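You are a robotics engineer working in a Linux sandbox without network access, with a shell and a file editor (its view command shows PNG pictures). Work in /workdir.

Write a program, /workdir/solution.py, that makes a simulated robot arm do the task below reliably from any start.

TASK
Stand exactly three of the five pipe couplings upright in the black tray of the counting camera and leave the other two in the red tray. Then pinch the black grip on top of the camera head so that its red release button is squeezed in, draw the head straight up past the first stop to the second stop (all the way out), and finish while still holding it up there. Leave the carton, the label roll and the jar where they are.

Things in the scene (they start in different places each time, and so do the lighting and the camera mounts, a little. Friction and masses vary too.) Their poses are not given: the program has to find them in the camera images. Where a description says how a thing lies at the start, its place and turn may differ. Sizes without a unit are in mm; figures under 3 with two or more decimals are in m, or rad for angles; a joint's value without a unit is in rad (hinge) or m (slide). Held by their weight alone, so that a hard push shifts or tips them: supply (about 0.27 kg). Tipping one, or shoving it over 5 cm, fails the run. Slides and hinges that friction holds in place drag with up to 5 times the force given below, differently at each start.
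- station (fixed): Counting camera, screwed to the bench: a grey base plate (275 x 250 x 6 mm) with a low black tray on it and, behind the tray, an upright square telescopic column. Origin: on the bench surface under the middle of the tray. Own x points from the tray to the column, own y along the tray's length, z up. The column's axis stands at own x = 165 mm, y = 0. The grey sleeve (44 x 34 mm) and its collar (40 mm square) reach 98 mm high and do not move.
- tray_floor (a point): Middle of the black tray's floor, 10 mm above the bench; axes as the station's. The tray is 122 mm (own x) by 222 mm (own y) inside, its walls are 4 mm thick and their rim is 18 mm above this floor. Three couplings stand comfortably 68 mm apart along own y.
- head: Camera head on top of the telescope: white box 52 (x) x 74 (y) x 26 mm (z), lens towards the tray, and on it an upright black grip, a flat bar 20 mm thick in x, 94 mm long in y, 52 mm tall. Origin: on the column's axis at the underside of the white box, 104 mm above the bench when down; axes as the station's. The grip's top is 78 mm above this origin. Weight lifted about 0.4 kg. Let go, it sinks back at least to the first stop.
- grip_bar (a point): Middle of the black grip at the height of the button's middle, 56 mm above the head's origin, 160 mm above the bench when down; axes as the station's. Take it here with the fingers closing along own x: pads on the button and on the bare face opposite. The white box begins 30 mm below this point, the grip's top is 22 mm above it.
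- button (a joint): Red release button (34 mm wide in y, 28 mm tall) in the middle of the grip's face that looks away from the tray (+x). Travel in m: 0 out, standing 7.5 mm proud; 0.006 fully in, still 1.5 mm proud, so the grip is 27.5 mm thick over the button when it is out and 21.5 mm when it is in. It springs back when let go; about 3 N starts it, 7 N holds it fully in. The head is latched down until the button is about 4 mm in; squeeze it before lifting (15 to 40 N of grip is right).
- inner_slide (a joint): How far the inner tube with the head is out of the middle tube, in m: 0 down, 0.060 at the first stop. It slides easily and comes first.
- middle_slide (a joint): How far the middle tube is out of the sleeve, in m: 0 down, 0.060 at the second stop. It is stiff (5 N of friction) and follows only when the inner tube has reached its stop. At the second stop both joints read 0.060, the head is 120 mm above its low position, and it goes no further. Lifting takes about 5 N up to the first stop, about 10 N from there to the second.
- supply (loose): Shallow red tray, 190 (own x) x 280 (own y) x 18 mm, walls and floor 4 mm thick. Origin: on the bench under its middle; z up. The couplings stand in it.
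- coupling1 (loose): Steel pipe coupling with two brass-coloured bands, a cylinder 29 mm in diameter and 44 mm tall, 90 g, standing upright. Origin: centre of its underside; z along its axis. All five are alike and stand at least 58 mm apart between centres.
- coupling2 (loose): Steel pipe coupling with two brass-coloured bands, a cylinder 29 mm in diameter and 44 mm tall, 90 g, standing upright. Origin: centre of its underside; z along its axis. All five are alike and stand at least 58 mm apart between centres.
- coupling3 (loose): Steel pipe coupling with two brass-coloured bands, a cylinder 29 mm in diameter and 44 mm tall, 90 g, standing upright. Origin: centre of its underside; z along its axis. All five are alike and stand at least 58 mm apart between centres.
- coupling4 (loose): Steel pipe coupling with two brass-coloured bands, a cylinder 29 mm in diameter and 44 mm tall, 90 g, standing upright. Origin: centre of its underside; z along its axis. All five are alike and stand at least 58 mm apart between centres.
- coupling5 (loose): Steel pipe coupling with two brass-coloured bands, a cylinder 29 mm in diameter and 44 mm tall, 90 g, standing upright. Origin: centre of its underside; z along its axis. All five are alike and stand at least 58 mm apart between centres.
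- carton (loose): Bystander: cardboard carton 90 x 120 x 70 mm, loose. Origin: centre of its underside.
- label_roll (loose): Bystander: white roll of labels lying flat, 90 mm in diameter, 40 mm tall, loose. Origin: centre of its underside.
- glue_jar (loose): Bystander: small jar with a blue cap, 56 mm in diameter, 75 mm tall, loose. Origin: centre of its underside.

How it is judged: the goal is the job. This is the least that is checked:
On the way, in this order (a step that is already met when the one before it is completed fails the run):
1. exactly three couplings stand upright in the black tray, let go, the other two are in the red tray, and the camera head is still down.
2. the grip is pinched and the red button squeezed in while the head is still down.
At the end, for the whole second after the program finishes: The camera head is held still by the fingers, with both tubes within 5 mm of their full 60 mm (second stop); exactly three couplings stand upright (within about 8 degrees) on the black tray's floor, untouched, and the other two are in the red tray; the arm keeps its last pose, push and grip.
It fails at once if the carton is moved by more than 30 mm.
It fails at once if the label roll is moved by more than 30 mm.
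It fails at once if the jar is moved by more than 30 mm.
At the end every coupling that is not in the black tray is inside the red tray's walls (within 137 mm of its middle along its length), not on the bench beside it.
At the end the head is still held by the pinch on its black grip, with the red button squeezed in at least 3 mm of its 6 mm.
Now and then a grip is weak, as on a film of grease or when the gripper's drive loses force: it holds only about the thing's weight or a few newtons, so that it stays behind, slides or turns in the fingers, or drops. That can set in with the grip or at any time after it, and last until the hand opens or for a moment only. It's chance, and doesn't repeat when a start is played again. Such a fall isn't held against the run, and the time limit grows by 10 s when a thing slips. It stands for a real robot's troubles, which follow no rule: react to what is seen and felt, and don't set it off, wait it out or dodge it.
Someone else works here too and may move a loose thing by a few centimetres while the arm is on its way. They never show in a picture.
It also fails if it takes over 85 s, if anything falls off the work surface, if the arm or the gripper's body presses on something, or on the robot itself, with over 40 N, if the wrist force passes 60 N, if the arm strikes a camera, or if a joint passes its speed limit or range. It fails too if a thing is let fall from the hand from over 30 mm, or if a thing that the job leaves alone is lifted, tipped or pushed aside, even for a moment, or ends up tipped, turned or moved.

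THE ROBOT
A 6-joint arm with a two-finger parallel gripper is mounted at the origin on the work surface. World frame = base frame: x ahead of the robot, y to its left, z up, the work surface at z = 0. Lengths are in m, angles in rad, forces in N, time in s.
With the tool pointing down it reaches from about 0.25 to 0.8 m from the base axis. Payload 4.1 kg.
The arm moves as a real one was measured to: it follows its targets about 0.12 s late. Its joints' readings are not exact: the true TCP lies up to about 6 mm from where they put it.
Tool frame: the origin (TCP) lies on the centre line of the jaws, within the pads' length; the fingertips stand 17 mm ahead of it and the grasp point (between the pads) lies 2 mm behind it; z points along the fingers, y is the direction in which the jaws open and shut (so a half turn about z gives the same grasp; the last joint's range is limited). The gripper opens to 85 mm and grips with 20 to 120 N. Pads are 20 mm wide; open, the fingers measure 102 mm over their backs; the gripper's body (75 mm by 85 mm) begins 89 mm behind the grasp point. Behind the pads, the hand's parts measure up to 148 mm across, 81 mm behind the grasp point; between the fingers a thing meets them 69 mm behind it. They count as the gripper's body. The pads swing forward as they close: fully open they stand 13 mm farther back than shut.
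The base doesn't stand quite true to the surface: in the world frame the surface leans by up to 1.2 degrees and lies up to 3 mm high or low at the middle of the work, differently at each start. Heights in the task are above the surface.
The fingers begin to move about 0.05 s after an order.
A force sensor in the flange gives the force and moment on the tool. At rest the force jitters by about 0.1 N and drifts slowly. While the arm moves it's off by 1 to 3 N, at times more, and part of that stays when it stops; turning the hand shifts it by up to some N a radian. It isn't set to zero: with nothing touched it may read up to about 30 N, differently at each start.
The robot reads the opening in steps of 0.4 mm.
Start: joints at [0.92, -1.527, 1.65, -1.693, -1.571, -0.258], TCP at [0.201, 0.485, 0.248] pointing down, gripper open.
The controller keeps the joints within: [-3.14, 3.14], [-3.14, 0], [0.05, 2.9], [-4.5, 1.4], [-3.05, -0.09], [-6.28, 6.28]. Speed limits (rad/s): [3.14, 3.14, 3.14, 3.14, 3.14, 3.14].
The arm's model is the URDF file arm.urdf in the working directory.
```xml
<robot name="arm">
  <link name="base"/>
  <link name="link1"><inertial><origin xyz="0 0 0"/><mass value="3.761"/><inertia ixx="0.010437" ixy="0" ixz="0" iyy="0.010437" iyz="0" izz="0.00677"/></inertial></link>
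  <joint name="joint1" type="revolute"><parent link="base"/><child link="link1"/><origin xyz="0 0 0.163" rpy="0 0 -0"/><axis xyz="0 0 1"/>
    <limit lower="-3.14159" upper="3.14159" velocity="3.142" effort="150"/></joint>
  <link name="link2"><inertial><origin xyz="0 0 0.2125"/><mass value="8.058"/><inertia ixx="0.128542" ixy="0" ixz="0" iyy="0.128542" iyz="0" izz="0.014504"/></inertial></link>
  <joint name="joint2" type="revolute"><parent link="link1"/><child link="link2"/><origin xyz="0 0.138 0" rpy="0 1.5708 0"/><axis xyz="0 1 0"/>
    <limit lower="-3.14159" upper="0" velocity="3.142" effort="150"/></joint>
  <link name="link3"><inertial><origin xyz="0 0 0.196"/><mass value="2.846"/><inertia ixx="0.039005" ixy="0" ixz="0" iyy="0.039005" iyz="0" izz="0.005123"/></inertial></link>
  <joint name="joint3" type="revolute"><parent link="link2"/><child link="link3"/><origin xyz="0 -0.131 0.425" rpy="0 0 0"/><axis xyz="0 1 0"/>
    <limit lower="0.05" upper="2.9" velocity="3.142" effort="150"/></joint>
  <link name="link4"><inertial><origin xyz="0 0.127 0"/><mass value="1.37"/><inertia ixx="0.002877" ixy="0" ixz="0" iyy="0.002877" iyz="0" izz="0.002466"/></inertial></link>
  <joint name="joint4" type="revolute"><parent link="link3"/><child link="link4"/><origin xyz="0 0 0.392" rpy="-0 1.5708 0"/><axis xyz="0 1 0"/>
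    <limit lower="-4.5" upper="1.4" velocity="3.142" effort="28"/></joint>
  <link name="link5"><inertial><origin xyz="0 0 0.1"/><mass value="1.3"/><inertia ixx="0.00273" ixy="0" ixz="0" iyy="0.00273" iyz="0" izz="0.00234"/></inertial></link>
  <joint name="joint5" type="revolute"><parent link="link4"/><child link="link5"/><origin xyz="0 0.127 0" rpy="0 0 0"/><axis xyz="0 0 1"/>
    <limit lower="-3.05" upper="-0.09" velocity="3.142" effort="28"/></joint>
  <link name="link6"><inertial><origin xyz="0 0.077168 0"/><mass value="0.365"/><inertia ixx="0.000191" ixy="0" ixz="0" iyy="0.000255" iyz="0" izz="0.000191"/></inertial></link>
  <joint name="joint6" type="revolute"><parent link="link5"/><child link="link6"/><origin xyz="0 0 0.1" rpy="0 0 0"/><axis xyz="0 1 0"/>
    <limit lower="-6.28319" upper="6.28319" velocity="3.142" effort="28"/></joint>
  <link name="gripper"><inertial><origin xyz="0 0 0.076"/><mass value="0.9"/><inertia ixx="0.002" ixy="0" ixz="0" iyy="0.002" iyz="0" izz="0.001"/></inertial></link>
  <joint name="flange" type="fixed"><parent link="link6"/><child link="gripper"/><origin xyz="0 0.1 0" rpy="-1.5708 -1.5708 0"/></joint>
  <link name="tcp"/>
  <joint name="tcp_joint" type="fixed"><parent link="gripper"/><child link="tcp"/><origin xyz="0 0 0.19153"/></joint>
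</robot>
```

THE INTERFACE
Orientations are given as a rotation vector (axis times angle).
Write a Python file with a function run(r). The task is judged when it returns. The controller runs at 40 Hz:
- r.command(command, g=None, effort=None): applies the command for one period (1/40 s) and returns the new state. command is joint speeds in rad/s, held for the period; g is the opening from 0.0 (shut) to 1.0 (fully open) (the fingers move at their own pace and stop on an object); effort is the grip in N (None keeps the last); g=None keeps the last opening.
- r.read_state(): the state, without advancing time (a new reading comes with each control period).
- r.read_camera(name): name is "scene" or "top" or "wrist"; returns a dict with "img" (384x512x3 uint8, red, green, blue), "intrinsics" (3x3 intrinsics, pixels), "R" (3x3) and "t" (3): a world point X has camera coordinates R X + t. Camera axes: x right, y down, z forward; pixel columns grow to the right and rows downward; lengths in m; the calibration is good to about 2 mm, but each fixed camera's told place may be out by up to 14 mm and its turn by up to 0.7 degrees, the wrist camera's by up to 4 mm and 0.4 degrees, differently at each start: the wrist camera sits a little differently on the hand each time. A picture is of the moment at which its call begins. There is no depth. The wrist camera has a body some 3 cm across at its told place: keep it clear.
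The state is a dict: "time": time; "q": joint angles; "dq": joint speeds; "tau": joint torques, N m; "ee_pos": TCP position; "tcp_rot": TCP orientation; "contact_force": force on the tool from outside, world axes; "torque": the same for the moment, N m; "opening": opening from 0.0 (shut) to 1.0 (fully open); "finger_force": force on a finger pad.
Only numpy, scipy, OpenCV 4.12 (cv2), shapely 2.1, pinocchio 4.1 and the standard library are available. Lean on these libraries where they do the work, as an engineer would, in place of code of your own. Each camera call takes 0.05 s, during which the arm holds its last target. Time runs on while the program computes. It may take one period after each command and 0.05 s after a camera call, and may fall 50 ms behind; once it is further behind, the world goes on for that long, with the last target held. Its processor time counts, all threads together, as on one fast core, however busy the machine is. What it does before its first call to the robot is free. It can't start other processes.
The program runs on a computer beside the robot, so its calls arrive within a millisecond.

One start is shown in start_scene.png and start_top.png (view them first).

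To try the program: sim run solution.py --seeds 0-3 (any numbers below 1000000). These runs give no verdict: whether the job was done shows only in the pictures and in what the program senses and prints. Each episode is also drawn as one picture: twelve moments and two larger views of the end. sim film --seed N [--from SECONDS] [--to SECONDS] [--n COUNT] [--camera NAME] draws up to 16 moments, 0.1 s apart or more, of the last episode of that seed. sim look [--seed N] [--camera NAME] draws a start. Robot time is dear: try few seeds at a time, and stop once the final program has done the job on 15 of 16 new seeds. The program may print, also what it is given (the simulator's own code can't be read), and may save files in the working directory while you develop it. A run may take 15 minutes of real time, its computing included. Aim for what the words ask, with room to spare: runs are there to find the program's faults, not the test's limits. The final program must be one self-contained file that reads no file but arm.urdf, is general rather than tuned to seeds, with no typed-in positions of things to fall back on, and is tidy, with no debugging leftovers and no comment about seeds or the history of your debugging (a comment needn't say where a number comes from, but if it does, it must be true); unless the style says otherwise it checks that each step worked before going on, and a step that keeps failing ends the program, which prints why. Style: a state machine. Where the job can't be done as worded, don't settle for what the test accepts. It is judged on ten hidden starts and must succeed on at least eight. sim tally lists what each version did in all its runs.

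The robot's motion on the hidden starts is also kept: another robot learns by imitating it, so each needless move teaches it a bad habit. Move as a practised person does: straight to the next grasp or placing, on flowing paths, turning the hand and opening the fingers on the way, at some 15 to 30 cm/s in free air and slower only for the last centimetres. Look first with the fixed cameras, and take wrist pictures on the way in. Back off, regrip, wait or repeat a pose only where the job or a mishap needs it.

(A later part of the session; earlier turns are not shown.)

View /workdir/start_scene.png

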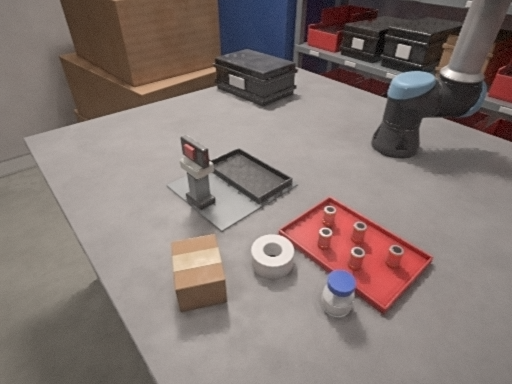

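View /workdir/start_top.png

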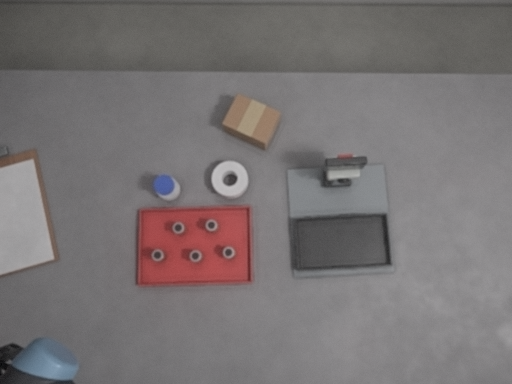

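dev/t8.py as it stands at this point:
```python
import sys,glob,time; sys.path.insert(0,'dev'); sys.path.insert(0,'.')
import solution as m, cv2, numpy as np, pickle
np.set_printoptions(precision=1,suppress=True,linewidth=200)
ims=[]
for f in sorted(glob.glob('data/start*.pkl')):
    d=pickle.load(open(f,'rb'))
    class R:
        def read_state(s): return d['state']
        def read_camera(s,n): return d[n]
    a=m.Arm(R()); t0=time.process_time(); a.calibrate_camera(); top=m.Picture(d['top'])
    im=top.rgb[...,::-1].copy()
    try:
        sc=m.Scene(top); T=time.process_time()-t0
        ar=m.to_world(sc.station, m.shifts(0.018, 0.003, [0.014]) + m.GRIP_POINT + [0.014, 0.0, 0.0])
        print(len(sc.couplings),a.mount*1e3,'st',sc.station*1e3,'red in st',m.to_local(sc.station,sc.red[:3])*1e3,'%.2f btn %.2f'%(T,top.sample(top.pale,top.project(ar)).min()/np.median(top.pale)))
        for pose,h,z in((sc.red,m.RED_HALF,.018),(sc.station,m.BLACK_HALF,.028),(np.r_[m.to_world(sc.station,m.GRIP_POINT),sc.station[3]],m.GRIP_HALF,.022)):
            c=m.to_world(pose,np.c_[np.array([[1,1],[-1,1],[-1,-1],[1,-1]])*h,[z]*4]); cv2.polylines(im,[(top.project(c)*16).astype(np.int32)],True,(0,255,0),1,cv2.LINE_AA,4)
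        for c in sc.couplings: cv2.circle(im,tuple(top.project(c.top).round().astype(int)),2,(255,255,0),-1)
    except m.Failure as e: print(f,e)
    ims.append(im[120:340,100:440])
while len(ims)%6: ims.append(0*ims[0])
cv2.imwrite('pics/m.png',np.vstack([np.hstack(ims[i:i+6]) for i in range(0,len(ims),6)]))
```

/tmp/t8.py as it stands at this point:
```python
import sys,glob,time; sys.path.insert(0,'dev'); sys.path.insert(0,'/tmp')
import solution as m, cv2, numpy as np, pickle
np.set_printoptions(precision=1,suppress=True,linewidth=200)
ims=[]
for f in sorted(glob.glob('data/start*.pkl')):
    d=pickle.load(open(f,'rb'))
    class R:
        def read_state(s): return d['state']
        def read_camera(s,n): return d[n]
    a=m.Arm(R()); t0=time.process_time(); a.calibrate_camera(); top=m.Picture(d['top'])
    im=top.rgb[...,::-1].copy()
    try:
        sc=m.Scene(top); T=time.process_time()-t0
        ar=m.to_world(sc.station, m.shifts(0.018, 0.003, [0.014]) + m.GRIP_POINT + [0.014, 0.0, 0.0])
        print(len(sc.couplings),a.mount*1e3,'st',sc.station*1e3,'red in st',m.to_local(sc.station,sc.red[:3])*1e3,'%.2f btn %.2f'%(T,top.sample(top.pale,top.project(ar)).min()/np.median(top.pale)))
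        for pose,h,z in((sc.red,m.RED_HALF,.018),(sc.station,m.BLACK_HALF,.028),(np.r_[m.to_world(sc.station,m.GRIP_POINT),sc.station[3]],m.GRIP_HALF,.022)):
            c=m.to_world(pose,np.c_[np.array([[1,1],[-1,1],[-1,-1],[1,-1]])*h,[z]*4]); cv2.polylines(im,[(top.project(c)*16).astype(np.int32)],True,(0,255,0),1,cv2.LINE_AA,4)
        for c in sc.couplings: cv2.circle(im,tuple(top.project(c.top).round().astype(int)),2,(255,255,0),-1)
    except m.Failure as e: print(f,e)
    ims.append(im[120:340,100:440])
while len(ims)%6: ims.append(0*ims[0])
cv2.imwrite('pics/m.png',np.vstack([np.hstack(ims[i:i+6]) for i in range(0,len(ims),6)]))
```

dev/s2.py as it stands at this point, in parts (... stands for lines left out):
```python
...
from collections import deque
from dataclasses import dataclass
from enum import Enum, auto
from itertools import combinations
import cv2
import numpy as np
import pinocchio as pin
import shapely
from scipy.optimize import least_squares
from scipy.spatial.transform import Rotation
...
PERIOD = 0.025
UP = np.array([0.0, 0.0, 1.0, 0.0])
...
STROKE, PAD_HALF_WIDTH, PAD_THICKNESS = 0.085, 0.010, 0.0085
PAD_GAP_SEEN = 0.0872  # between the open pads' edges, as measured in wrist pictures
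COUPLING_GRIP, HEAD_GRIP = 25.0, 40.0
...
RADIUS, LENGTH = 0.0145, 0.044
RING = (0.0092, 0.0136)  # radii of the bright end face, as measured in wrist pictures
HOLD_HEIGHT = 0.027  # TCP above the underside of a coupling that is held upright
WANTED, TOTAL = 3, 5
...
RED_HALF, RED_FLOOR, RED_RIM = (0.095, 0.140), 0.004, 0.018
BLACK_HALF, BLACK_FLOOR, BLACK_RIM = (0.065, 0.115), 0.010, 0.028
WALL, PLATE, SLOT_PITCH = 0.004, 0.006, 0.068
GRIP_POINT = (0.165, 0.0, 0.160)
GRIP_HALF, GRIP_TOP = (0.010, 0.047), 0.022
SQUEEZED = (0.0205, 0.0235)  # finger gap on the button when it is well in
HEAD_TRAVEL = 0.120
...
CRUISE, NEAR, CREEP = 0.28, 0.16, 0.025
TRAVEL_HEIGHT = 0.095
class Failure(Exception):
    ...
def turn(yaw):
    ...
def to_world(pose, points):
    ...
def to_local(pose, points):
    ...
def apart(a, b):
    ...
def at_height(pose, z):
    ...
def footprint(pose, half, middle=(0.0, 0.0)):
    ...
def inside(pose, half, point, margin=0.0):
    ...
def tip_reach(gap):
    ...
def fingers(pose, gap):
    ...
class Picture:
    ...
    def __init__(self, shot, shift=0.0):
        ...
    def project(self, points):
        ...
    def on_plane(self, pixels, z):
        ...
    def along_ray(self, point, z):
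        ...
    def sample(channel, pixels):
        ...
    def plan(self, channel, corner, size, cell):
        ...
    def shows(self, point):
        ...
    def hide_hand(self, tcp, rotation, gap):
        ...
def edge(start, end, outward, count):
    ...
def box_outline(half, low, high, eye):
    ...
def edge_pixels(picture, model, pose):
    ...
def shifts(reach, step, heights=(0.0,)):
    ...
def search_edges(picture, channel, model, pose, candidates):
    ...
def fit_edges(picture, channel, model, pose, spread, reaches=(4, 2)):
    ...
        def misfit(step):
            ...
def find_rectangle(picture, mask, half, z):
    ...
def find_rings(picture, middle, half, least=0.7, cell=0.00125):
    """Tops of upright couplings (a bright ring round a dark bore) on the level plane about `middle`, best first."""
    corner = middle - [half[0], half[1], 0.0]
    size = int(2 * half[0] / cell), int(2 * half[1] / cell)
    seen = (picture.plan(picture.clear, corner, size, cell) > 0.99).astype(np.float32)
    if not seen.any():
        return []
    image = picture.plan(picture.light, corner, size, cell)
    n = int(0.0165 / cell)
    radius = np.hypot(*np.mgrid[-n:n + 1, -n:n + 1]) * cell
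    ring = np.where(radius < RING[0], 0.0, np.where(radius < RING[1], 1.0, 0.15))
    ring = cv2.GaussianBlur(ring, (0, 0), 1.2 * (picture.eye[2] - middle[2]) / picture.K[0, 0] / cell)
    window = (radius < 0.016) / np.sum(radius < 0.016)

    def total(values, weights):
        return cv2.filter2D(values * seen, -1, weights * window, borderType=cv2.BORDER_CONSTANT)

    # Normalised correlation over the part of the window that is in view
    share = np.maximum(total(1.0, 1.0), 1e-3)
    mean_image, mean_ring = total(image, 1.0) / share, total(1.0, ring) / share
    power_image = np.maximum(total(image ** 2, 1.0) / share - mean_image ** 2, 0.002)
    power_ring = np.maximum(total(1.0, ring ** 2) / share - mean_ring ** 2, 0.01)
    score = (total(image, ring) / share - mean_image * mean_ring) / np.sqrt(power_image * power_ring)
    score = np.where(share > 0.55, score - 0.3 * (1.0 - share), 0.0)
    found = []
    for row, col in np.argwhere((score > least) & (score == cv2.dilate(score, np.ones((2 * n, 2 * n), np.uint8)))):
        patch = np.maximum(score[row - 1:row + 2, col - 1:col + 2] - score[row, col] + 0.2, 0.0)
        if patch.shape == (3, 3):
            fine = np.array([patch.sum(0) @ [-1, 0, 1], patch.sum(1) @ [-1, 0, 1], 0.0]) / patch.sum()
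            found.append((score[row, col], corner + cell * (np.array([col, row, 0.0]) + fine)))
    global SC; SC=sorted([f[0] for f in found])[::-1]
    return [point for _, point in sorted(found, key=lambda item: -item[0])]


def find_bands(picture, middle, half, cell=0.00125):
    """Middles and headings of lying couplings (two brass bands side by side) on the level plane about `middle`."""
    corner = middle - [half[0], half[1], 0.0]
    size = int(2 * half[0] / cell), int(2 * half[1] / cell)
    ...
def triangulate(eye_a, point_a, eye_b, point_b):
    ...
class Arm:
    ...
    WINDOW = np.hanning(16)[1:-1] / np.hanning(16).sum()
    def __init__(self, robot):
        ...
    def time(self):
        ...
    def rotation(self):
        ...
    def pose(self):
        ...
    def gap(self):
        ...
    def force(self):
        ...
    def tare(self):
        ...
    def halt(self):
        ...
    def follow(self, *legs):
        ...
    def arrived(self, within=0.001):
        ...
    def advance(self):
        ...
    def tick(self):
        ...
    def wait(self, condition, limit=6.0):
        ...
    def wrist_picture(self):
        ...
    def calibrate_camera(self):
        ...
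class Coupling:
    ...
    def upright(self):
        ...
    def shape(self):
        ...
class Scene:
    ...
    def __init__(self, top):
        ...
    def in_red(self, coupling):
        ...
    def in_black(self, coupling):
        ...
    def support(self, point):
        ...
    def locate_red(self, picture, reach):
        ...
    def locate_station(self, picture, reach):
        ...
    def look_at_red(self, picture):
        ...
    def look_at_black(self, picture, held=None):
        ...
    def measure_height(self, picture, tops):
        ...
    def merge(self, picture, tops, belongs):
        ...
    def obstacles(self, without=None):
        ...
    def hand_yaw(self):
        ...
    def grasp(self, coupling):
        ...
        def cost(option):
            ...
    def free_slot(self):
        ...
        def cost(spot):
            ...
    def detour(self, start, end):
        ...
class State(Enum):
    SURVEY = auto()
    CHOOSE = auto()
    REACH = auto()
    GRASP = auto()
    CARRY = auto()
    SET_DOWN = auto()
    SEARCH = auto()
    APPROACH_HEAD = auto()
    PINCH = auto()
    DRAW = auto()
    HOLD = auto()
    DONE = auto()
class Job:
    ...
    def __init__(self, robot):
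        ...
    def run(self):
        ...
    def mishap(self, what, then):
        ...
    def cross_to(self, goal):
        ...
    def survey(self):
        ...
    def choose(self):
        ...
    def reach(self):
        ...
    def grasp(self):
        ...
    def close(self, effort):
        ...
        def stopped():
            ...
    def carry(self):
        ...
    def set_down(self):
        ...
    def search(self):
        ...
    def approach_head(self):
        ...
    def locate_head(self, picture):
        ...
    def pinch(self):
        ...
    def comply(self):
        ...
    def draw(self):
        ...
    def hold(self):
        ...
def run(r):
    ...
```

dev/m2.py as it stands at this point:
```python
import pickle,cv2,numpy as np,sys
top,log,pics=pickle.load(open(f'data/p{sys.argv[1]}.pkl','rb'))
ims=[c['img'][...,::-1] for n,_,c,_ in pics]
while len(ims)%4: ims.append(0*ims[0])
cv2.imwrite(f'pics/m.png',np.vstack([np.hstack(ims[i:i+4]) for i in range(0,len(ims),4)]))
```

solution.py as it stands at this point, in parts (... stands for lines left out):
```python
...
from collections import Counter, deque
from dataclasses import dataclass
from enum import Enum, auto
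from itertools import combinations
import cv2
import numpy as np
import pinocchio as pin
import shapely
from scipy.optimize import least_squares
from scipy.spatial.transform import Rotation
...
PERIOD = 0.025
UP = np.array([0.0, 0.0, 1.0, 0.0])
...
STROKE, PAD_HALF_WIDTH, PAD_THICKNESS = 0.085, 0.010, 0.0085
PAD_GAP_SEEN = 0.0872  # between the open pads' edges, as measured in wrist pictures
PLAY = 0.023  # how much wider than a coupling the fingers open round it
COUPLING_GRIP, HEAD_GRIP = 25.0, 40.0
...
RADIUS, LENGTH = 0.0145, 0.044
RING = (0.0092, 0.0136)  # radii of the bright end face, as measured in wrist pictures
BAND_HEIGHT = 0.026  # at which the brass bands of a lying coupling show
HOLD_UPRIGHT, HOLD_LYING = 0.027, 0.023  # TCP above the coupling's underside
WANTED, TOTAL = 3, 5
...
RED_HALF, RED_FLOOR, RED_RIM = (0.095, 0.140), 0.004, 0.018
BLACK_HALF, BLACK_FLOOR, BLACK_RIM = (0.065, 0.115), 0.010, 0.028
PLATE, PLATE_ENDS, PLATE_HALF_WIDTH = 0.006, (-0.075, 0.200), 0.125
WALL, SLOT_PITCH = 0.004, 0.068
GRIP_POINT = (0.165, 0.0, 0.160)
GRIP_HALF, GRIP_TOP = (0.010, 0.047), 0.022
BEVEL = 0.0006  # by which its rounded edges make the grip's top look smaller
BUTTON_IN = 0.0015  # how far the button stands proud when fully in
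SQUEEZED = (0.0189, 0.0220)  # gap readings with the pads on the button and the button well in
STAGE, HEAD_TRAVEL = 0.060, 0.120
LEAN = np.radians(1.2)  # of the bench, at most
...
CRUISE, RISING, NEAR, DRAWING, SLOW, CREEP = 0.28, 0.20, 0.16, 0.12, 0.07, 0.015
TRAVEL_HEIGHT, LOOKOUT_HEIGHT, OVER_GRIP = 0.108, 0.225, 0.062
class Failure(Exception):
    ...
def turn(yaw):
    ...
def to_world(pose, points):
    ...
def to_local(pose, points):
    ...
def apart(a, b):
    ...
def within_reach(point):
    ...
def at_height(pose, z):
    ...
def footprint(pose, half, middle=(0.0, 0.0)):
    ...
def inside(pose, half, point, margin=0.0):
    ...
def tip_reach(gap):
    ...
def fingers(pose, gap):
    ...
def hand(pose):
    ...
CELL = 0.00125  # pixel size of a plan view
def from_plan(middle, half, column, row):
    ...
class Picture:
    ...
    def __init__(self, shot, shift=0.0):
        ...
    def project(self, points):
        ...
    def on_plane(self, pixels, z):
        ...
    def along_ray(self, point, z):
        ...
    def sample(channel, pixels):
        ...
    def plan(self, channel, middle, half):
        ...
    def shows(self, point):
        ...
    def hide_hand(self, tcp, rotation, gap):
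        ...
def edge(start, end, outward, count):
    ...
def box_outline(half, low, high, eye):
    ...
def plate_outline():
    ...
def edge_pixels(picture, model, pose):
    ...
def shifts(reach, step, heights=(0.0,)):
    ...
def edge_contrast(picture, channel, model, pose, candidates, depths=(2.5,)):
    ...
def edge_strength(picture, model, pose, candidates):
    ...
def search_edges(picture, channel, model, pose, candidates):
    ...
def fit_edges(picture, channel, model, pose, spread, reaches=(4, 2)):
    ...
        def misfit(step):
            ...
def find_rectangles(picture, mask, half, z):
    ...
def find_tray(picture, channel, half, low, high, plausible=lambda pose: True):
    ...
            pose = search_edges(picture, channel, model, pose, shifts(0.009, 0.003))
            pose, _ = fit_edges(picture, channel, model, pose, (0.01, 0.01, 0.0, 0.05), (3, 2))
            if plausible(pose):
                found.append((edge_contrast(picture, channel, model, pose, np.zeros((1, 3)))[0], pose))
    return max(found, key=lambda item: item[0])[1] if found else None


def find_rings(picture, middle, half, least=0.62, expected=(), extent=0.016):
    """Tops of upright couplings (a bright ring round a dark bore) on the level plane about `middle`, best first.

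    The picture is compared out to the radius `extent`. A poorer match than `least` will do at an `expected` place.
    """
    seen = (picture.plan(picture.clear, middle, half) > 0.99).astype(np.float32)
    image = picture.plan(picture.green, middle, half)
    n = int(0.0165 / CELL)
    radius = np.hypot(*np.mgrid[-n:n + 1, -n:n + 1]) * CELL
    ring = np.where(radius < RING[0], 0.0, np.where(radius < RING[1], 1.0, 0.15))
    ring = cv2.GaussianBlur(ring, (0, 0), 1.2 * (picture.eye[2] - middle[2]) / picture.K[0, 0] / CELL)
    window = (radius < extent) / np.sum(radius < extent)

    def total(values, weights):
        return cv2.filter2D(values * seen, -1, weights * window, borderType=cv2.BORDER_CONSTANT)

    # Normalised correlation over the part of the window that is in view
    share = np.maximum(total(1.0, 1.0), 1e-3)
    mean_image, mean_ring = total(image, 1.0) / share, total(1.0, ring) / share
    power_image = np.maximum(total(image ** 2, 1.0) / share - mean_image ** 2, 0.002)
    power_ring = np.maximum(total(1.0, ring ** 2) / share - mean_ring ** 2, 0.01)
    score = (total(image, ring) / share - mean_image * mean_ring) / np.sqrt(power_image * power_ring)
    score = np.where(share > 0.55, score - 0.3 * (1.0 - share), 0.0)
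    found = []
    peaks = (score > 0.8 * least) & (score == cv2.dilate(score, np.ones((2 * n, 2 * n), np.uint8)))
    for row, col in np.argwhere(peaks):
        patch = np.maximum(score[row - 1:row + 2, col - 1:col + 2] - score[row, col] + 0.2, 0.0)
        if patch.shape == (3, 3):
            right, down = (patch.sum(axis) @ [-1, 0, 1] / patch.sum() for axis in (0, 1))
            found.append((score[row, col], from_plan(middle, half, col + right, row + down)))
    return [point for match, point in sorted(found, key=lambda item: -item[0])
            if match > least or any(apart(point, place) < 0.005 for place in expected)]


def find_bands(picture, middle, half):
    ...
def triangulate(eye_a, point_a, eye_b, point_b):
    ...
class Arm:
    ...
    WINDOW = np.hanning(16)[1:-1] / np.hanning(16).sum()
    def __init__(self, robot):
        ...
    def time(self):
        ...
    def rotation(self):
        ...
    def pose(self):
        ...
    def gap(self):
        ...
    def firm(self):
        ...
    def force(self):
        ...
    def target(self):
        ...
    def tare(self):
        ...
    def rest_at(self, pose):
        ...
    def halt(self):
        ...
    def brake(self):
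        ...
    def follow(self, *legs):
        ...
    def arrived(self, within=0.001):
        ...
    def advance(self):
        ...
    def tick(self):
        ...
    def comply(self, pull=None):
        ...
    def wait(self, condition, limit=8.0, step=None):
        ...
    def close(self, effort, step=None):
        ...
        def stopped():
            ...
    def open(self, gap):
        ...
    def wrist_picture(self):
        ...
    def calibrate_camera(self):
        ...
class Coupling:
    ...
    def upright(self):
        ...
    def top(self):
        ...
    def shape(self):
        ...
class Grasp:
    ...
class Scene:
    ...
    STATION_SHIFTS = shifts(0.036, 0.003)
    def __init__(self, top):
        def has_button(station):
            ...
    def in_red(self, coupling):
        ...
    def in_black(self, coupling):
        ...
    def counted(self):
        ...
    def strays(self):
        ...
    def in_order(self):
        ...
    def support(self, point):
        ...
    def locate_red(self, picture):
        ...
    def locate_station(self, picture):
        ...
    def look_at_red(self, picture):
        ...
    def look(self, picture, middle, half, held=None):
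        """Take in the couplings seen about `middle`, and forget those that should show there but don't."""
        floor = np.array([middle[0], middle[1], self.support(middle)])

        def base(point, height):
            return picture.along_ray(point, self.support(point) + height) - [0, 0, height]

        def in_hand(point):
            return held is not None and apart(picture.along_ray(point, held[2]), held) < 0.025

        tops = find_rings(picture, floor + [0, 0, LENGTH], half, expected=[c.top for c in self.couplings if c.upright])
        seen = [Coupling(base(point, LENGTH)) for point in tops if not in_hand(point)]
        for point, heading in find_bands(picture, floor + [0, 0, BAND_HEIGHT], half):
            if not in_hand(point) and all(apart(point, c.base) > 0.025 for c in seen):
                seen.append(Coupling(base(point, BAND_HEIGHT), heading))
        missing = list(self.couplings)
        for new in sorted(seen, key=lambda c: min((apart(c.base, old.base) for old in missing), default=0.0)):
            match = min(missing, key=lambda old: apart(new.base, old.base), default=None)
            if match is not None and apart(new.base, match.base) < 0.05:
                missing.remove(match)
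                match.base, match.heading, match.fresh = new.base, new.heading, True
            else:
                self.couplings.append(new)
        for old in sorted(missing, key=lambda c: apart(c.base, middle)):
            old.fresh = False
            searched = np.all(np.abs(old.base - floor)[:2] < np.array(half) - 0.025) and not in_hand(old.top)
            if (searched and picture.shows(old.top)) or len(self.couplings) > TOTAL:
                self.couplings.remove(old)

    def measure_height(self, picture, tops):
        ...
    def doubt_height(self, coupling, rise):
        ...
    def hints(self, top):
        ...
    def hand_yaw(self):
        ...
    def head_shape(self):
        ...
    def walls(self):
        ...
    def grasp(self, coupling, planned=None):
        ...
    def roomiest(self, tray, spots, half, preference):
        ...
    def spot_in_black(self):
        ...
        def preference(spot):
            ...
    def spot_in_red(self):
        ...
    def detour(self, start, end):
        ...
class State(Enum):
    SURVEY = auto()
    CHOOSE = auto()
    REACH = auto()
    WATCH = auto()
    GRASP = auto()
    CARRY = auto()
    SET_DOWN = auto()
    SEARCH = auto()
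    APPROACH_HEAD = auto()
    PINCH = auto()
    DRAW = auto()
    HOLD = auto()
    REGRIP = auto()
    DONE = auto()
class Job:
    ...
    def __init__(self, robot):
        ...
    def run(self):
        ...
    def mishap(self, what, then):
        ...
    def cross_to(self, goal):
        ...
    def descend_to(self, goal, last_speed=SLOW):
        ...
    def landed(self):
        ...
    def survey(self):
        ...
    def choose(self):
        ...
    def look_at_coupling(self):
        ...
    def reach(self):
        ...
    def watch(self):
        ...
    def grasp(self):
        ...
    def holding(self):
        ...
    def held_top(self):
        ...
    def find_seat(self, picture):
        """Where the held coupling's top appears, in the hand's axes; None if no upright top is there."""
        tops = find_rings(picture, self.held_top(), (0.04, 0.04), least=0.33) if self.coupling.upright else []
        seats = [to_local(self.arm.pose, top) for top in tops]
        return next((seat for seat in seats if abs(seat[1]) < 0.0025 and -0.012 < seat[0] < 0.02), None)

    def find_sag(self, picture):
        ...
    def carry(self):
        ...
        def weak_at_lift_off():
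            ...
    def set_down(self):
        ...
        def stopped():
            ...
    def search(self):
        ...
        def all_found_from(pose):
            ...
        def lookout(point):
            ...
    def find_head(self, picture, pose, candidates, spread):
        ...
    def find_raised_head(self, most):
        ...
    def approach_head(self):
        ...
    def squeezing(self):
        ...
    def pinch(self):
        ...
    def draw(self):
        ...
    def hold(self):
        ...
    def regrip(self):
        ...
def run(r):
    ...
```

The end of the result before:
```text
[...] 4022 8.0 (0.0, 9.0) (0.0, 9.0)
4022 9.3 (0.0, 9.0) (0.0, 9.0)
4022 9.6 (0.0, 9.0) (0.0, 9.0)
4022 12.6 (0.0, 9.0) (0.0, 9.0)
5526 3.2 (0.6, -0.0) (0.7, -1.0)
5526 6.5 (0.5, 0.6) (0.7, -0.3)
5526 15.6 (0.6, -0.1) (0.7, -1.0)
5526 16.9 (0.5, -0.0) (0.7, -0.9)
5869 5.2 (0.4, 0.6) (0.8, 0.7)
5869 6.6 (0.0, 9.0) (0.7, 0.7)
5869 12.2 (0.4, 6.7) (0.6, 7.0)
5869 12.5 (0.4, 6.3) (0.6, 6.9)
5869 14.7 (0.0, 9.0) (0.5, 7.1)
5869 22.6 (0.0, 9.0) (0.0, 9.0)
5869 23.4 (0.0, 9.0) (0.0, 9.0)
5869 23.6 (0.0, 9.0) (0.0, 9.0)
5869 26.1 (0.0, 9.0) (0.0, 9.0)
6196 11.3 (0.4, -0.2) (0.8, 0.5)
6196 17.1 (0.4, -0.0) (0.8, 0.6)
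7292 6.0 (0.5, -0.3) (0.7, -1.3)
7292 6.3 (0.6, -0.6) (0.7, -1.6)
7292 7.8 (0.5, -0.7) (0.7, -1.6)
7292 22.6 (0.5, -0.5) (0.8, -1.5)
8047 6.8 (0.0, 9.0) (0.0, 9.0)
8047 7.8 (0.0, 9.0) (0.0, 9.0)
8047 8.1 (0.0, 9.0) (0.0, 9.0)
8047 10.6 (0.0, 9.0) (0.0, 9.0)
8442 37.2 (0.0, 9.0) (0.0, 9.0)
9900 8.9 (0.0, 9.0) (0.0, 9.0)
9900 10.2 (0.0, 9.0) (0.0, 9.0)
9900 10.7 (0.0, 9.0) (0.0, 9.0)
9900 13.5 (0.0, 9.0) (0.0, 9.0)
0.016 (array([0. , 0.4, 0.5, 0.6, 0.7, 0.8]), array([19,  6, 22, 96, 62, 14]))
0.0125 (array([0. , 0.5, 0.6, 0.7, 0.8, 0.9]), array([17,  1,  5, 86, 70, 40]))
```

```bash
cd /workdir; python3 - <<'E'
s=open('solution.py').read()
def rep(a,b):
    global s
    assert s.count(a)==1,a
    s=s.replace(a,b)
rep("least=0.62, expected=(), extent=0.016):","least=0.62, extent=0.016):")
rep("The picture is compared out to the radius `extent`. A poorer match than `least` will do at an `expected` place.","The picture is compared with a ring out to the radius `extent`, and has to correlate by `least`.")
rep("score > 0.8 * least","score > least")
rep('''    return [point for match, point in sorted(found, key=lambda item: -item[0])
            if match > least or any(apart(point, place) < 0.005 for place in expected)]
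''','''    return [point for _, point in sorted(found, key=lambda item: -item[0])]


def find_faint_rings(picture, near):
    """Like find_rings close to one place, but by ring and bore alone, which still show in shade and glare."""
    return find_rings(picture, near, (0.04, 0.04), least=0.5, extent=0.0125)
''')
rep('''        tops = find_rings(picture, floor + [0, 0, LENGTH], half, expected=[c.top for c in self.couplings if c.upright])
''','''        def searched(coupling):
            return (np.all(np.abs(coupling.base - floor)[:2] < np.array(half) - 0.025)
                    and picture.shows(coupling.top) and not in_hand(coupling.top))

        tops = find_rings(picture, floor + [0, 0, LENGTH], half)
        for old in filter(searched, self.couplings):
            if old.upright and all(apart(top, old.top) > 0.025 for top in tops):
                tops += [top for top in find_faint_rings(picture, old.top) if apart(top, old.top) < 0.005]
''')
rep('''            searched = np.all(np.abs(old.base - floor)[:2] < np.array(half) - 0.025) and not in_hand(old.top)
            if (searched and picture.shows(old.top)) or len(self.couplings) > TOTAL:
''','''            if searched(old) or len(self.couplings) > TOTAL:
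''')
rep("find_rings(picture, self.held_top(), (0.04, 0.04), least=0.33) if","find_faint_rings(picture, self.held_top()) if")
open('solution.py','w').write(s)
E
python3 dev/t8.py | grep -c '^5'; awk 'length>120' solution.py; sim run solution.py --seeds 200-207
```

```text
48
seed 200: ran (27.96 s, 0.06 s of it while the program computed)
  peaks (forces smoothed over 0.04 s; joint_speed as a share of its limit): {'wrist_N': 26.75, 'joint_speed': 0.28}
  printed:
    Done: three couplings stand in the black tray and the head is held at the second stop.
seed 201: ran (25.15 s, 0.05 s of it while the program computed)
  peaks (forces smoothed over 0.04 s; joint_speed as a share of its limit): {'wrist_N': 24.13, 'joint_speed': 0.32}
  printed:
    Done: three couplings stand in the black tray and the head is held at the second stop.
seed 202: ran (25.3 s)
  peaks (forces smoothed over 0.04 s; joint_speed as a share of its limit): {'wrist_N': 23.68, 'joint_speed': 0.33}
  printed:
    Done: three couplings stand in the black tray and the head is held at the second stop.
seed 203: ran (25.74 s, 0.07 s of it while the program computed)
  peaks (forces smoothed over 0.04 s; joint_speed as a share of its limit): {'wrist_N': 19.56, 'joint_speed': 0.29}
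  printed:
    Done: three couplings stand in the black tray and the head is held at the second stop.
seed 204: ran (27.52 s)
  peaks (forces smoothed over 0.04 s; joint_speed as a share of its limit): {'wrist_N': 25.42, 'joint_speed': 0.29}
  printed:
    Done: three couplings stand in the black tray and the head is held at the second stop.
seed 205: ran (25.72 s)
  peaks (forces smoothed over 0.04 s; joint_speed as a share of its limit): {'wrist_N': 25.39, 'joint_speed': 0.28}
  printed:
    Done: three couplings stand in the black tray and the head is held at the second stop.
seed 206: ran (28.97 s, 0.05 s of it while the program computed)
  peaks (forces smoothed over 0.04 s; joint_speed as a share of its limit): {'wrist_N': 21.01, 'joint_speed': 0.28}
  printed:
    Done: three couplings stand in the black tray and the head is held at the second stop.
seed 207: ran (28.05 s, 0.05 s of it while the program computed)
  peaks (forces smoothed over 0.04 s; joint_speed as a share of its limit): {'wrist_N': 24.69, 'joint_speed': 0.32}
  printed:
    11.5 s: the grip on the coupling is weak
    Done: three couplings stand in the black tray and the head is held at the second stop.
seed 200 drawn, picture: /workdir/pics/film_88_200.png
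seed 201 drawn, picture: /workdir/pics/film_88_201.png
seed 202 drawn, picture: /workdir/pics/film_88_202.png
seed 203 drawn, picture: /workdir/pics/film_88_203.png
seed 204 drawn, picture: /workdir/pics/film_88_204.png
seed 205 drawn, picture: /workdir/pics/film_88_205.png
seed 206 drawn, picture: /workdir/pics/film_88_206.png
seed 207 drawn, picture: /workdir/pics/film_88_207.png
8 run
```

```bash
cd /workdir; cat > dev/ends.py <<'E'
import sys,cv2,numpy as np
ims=[]
for f in sys.argv[1:]:
    im=cv2.imread(f); a=np.hstack([cv2.resize(im[450:675,900:],(600,450)),im[675:]]); a=cv2.resize(a,None,fx=.56,fy=.56,interpolation=cv2.INTER_AREA); cv2.putText(a,f[-7:-4],(5,240),0,.8,(0,255,255),2); ims.append(a)
cv2.imwrite('pics/m.png',np.vstack([np.hstack(ims[i:i+2]) for i in range(0,len(ims),2)]))
E
python3 dev/ends.py pics/film_88_20*.png
```

View /workdir/pics/m.png

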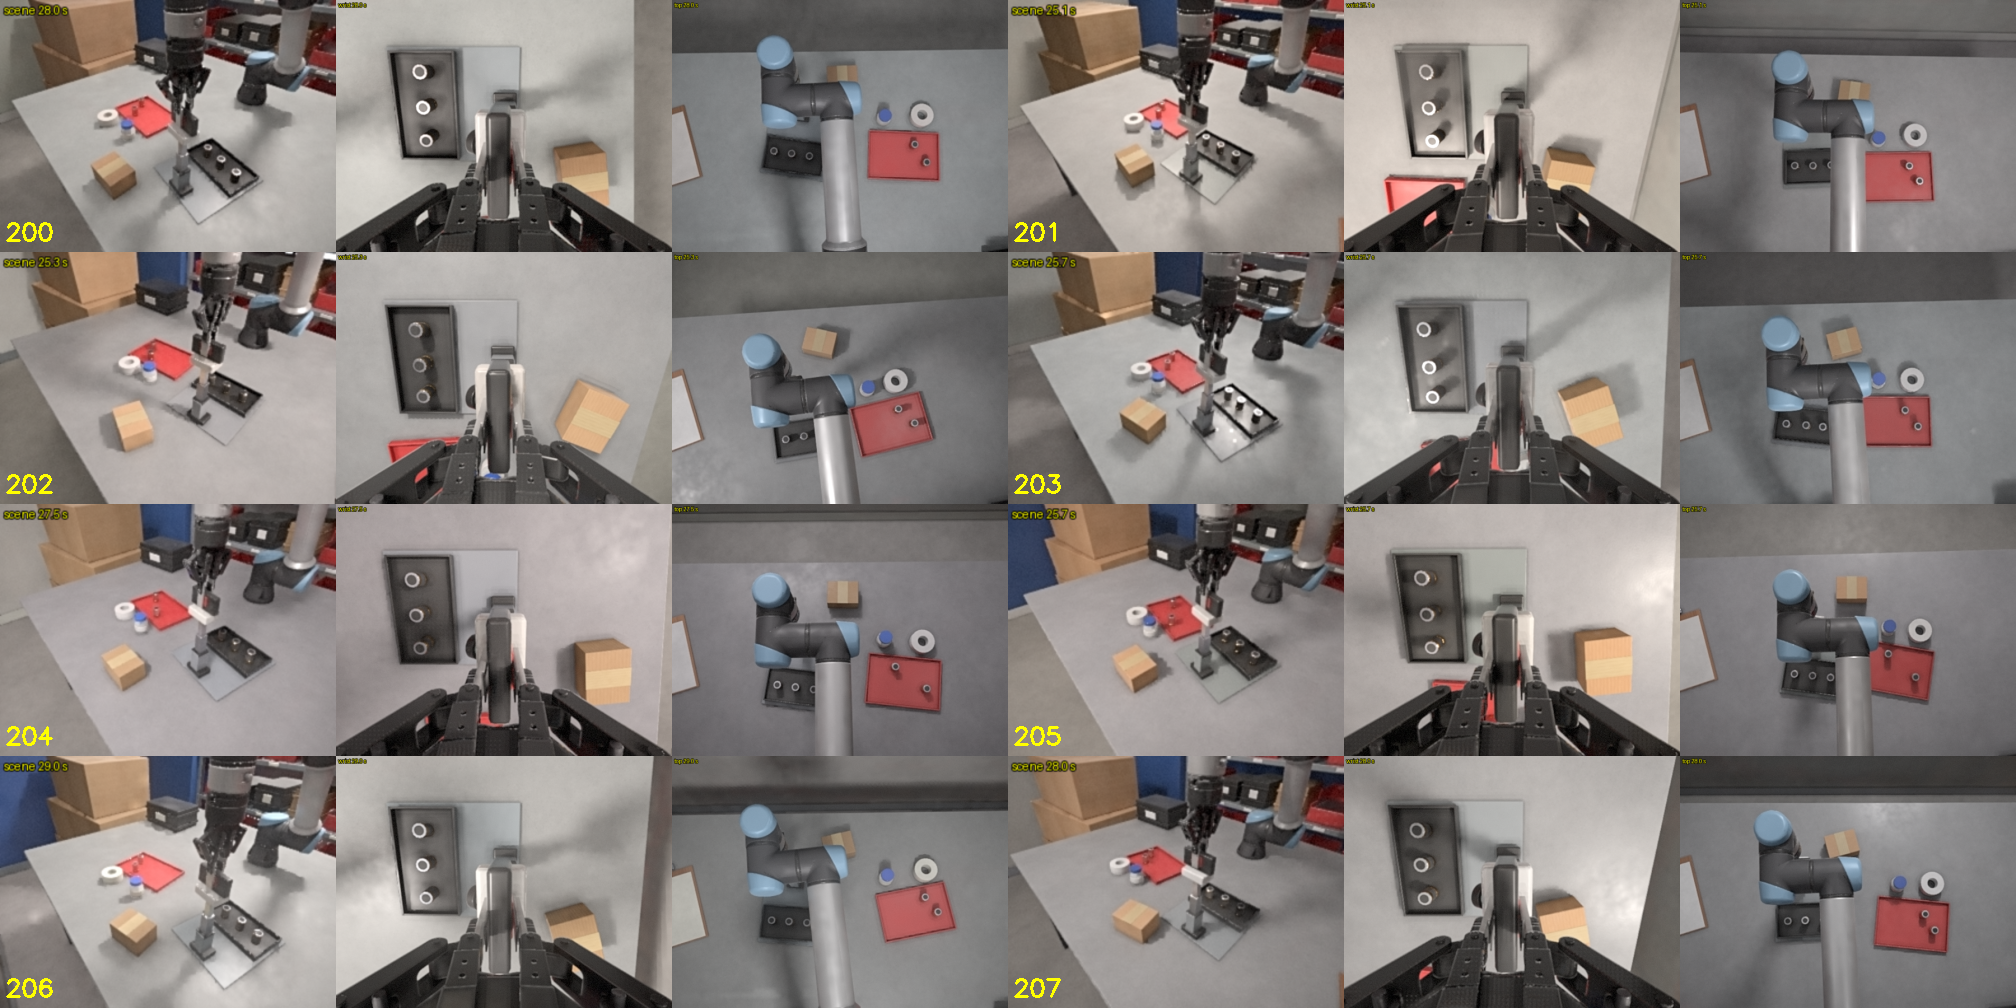

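```bash
cd /workdir; sim run solution.py --seeds 208-215 | tee /tmp/o | grep -v drawn; python3 dev/ends.py $(grep -oP 'picture: \K\S+' /tmp/o); sim tally solution.py | tail -20
```

View /workdir/pics/m.png

```text
seed 208: ran (27.96 s, 0.06 s of it while the program computed)
  peaks (forces smoothed over 0.04 s; joint_speed as a share of its limit): {'wrist_N': 23.03, 'joint_speed': 0.29}
  printed:
    8.4 s: the coupling shifted in the fingers
    Done: three couplings stand in the black tray and the head is held at the second stop.
seed 209: ran (26.1 s)
  peaks (forces smoothed over 0.04 s; joint_speed as a share of its limit): {'wrist_N': 24.33, 'joint_speed': 0.27}
  printed:
    Done: three couplings stand in the black tray and the head is held at the second stop.
seed 210: ran (26.58 s, 0.06 s of it while the program computed)
  peaks (forces smoothed over 0.04 s; joint_speed as a share of its limit): {'wrist_N': 22.31, 'joint_speed': 0.32}
  printed:
    Done: three couplings stand in the black tray and the head is held at the second stop.
seed 211: ran (25.74 s, 0.07 s of it while the program computed)
  peaks (forces smoothed over 0.04 s; joint_speed as a share of its limit): {'wrist_N': 19.82, 'joint_speed': 0.32}
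  printed:
    Done: three couplings stand in the black tray and the head is held at the second stop.
seed 212: ran (26.4 s, 0.05 s of it while the program computed)
  peaks (forces smoothed over 0.04 s; joint_speed as a share of its limit): {'wrist_N': 24.12, 'joint_speed': 0.3}
  printed:
    Done: three couplings stand in the black tray and the head is held at the second stop.
seed 213: ran (25.15 s)
  peaks (forces smoothed over 0.04 s; joint_speed as a share of its limit): {'wrist_N': 25.04, 'joint_speed': 0.33}
  printed:
    Done: three couplings stand in the black tray and the head is held at the second stop.
seed 214: ran (25.77 s, 0.05 s of it while the program computed)
  peaks (forces smoothed over 0.04 s; joint_speed as a share of its limit): {'wrist_N': 18.69, 'joint_speed': 0.34}
  printed:
    13.1 s: the coupling shifted in the fingers
    Done: three couplings stand in the black tray and the head is held at the second stop.
seed 215: ran (27.51 s, 0.06 s of it while the program computed)
  peaks (forces smoothed over 0.04 s; joint_speed as a share of its limit): {'wrist_N': 24.18, 'joint_speed': 0.35}
  printed:
    17.4 s: the grip on the coupling is weak
    Done: three couplings stand in the black tray and the head is held at the second stop.
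8 run
version 1, dev/probe.py: 8 runs, on seeds 0-7; peak wrist force 0 N, highest fall 0 mm, largest shift of a thing to be left alone 0 mm
version 2, dev/probe2.py: 2 runs, on seeds 0-1; peak wrist force 5 N, highest fall 0 mm, largest shift of a thing to be left alone 0 mm
version 3, dev/rec.py: 2 runs, on seeds 0-1; peak wrist force 37 N, highest fall 0 mm, largest shift of a thing to be left alone 0 mm
version 4, dev/tip.py: 3 runs, on seeds 2-4; peak wrist force 7 N, highest fall 6 mm, largest shift of a thing to be left alone 0 mm
version 5, dev/tip.py: 3 runs, on seeds 5-7; peak wrist force 6 N, highest fall 10 mm, largest shift of a thing to be left alone 0 mm
version 6, dev/rec.py: 8 runs, on seeds 0-5; peak wrist force 25 N, highest fall 0 mm, largest shift of a thing to be left alone 0 mm
version 7, dev/fault.py: 4 runs, on seeds 8-11; peak wrist force 45 N, highest fall 44 mm, largest shift of a thing to be left alone 0 mm
version 8, dev/probe.py: 40 runs, on seeds 100-139; peak wrist force 0 N, highest fall 0 mm, largest shift of a thing to be left alone 0 mm
version 9, dev/fault.py: 10 runs, on seeds 10-17; peak wrist force 28 N, highest fall 59 mm, largest shift of a thing to be left alone 0 mm
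version 10, solution.py as it stands: 16 runs, on seeds 200-215; peak wrist force 27 N, highest fall 0 mm, largest shift of a thing to be left alone 0 mm
```

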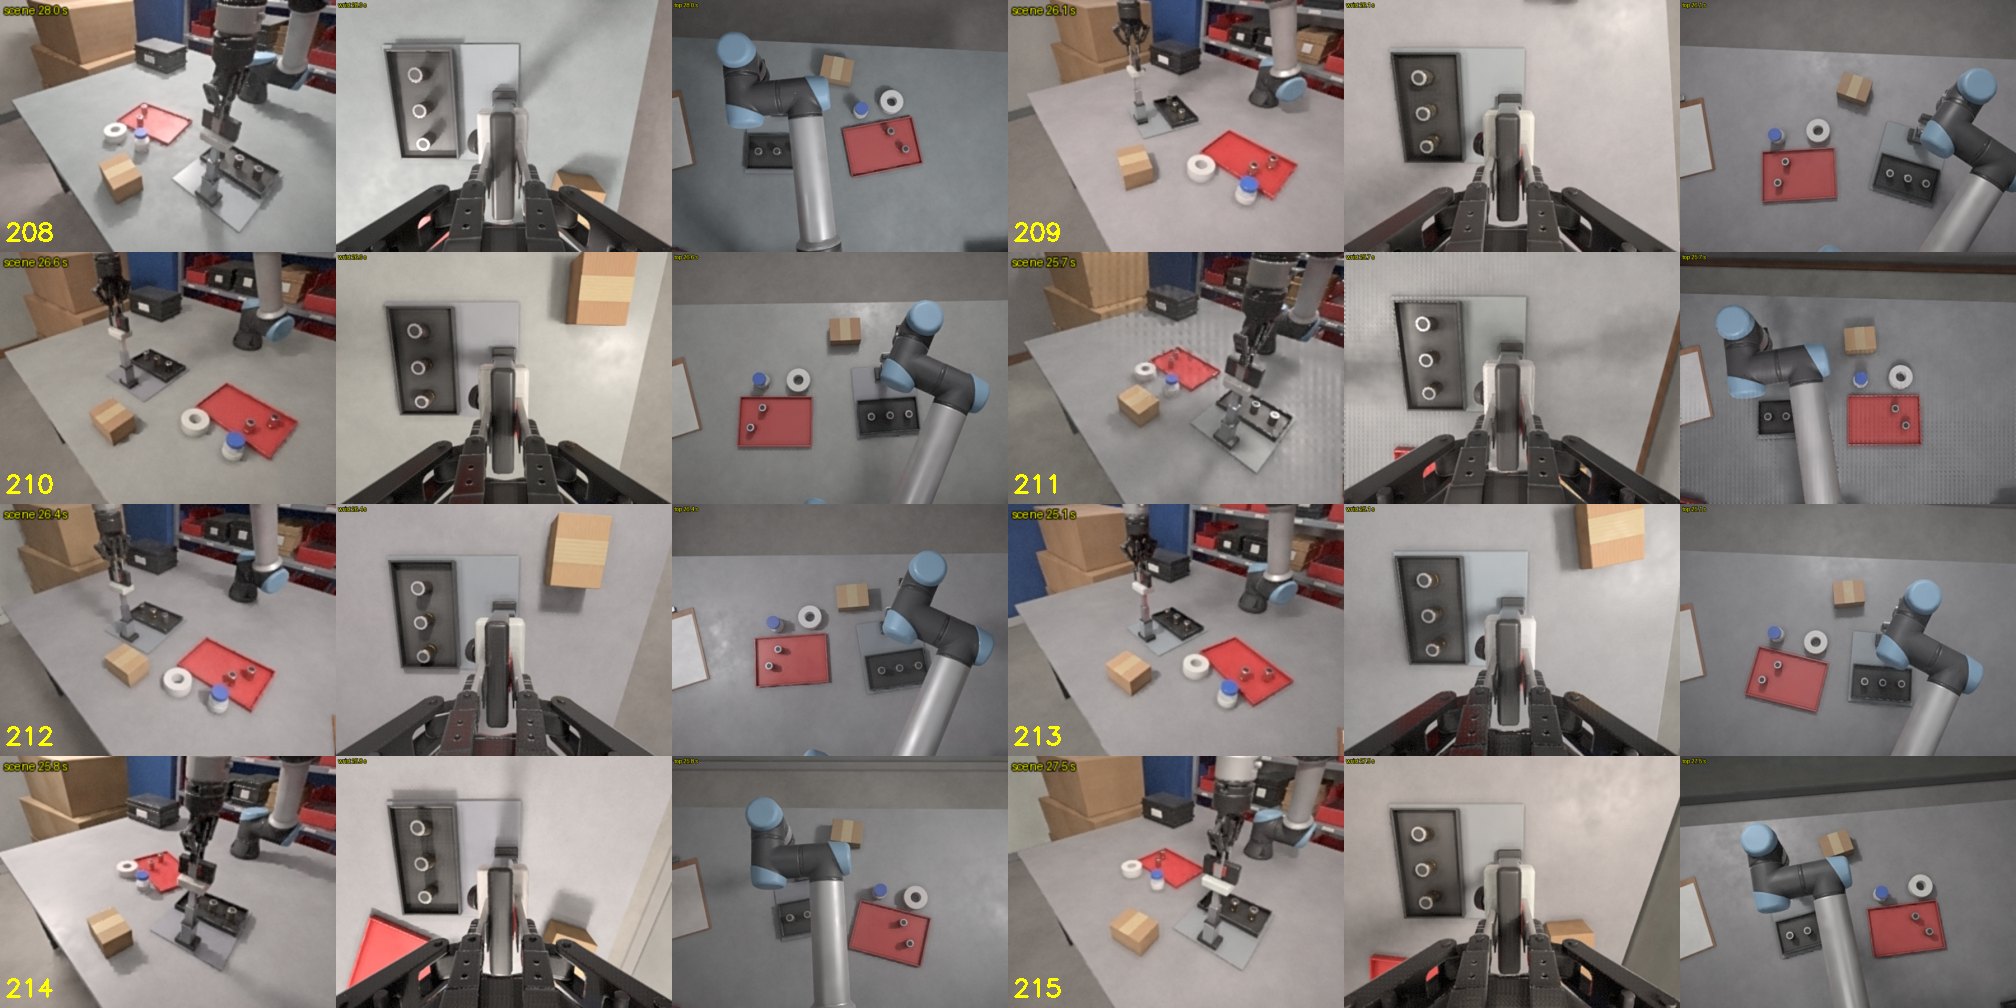

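```bash
cd /workdir; a=$(sim film --seed 208 --from 4.2 --to 8.4 --n 8 --camera wrist | grep -oP '/workdir\S+png'); cp $a /tmp/f1.png; b=$(sim film --seed 214 --from 9.6 --to 13.1 --n 8 --camera wrist | grep -oP '/workdir\S+png'); python3 -c "
import cv2,numpy as np
cv2.imwrite('pics/m.png',np.vstack([cv2.imread('/tmp/f1.png'),cv2.imread('$b')]))"; grep -n -i -E "seed|debug|print\(" solution.py; rm -rf data __pycache__ dev/__pycache__
```

View /workdir/pics/m.png

```text
86:def footprint(pose, half, middle=(0.0, 0.0)):
103:    return shapely.MultiPolygon([footprint(pose, half, (0.0, side * reach)) for side in (-1, 1)])
108:    return footprint(pose, (0.04, 0.075)) | footprint(pose, (0.02, 0.02), (0.075, 0.0))
529:        return footprint(np.append(self.base, self.heading), (LENGTH / 2, RADIUS))
696:        return footprint(self.station, (0.04, GRIP_HALF[1]), GRIP_POINT[:2])
699:        return [footprint(pose, half) - footprint(pose, np.array(half) - WALL)
712:            others.append(footprint(self.red, np.array(RED_HALF) + 0.005).exterior)  # bystanders may stand beyond
738:            if shapely.distance(footprint(pose, half), obstacles).min() > 0.007:
808:        print(f"{self.arm.time:.1f} s: {what}")
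1146:        print("Done: three couplings stand in the black tray and the head is held at the second stop.")
1148:        print(f"Stopped: {failure}.")
```

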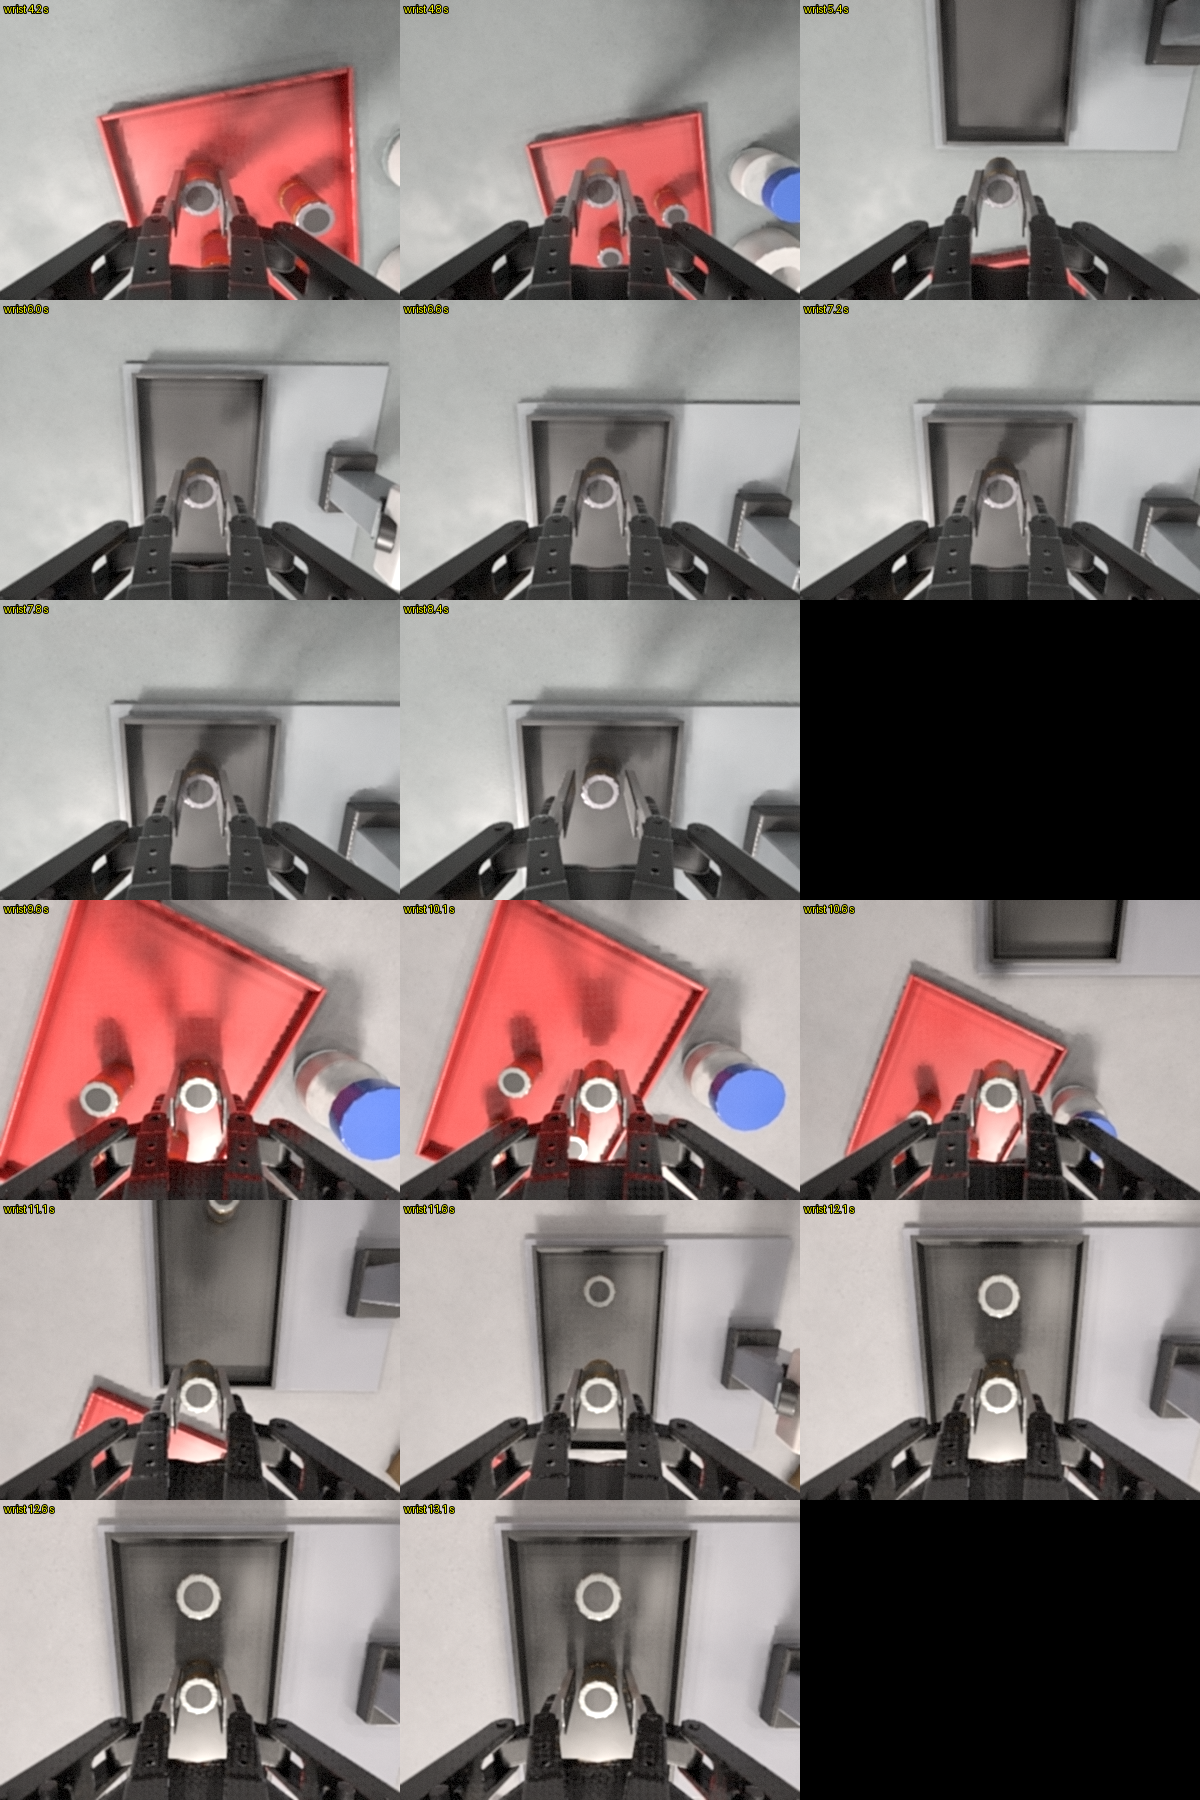

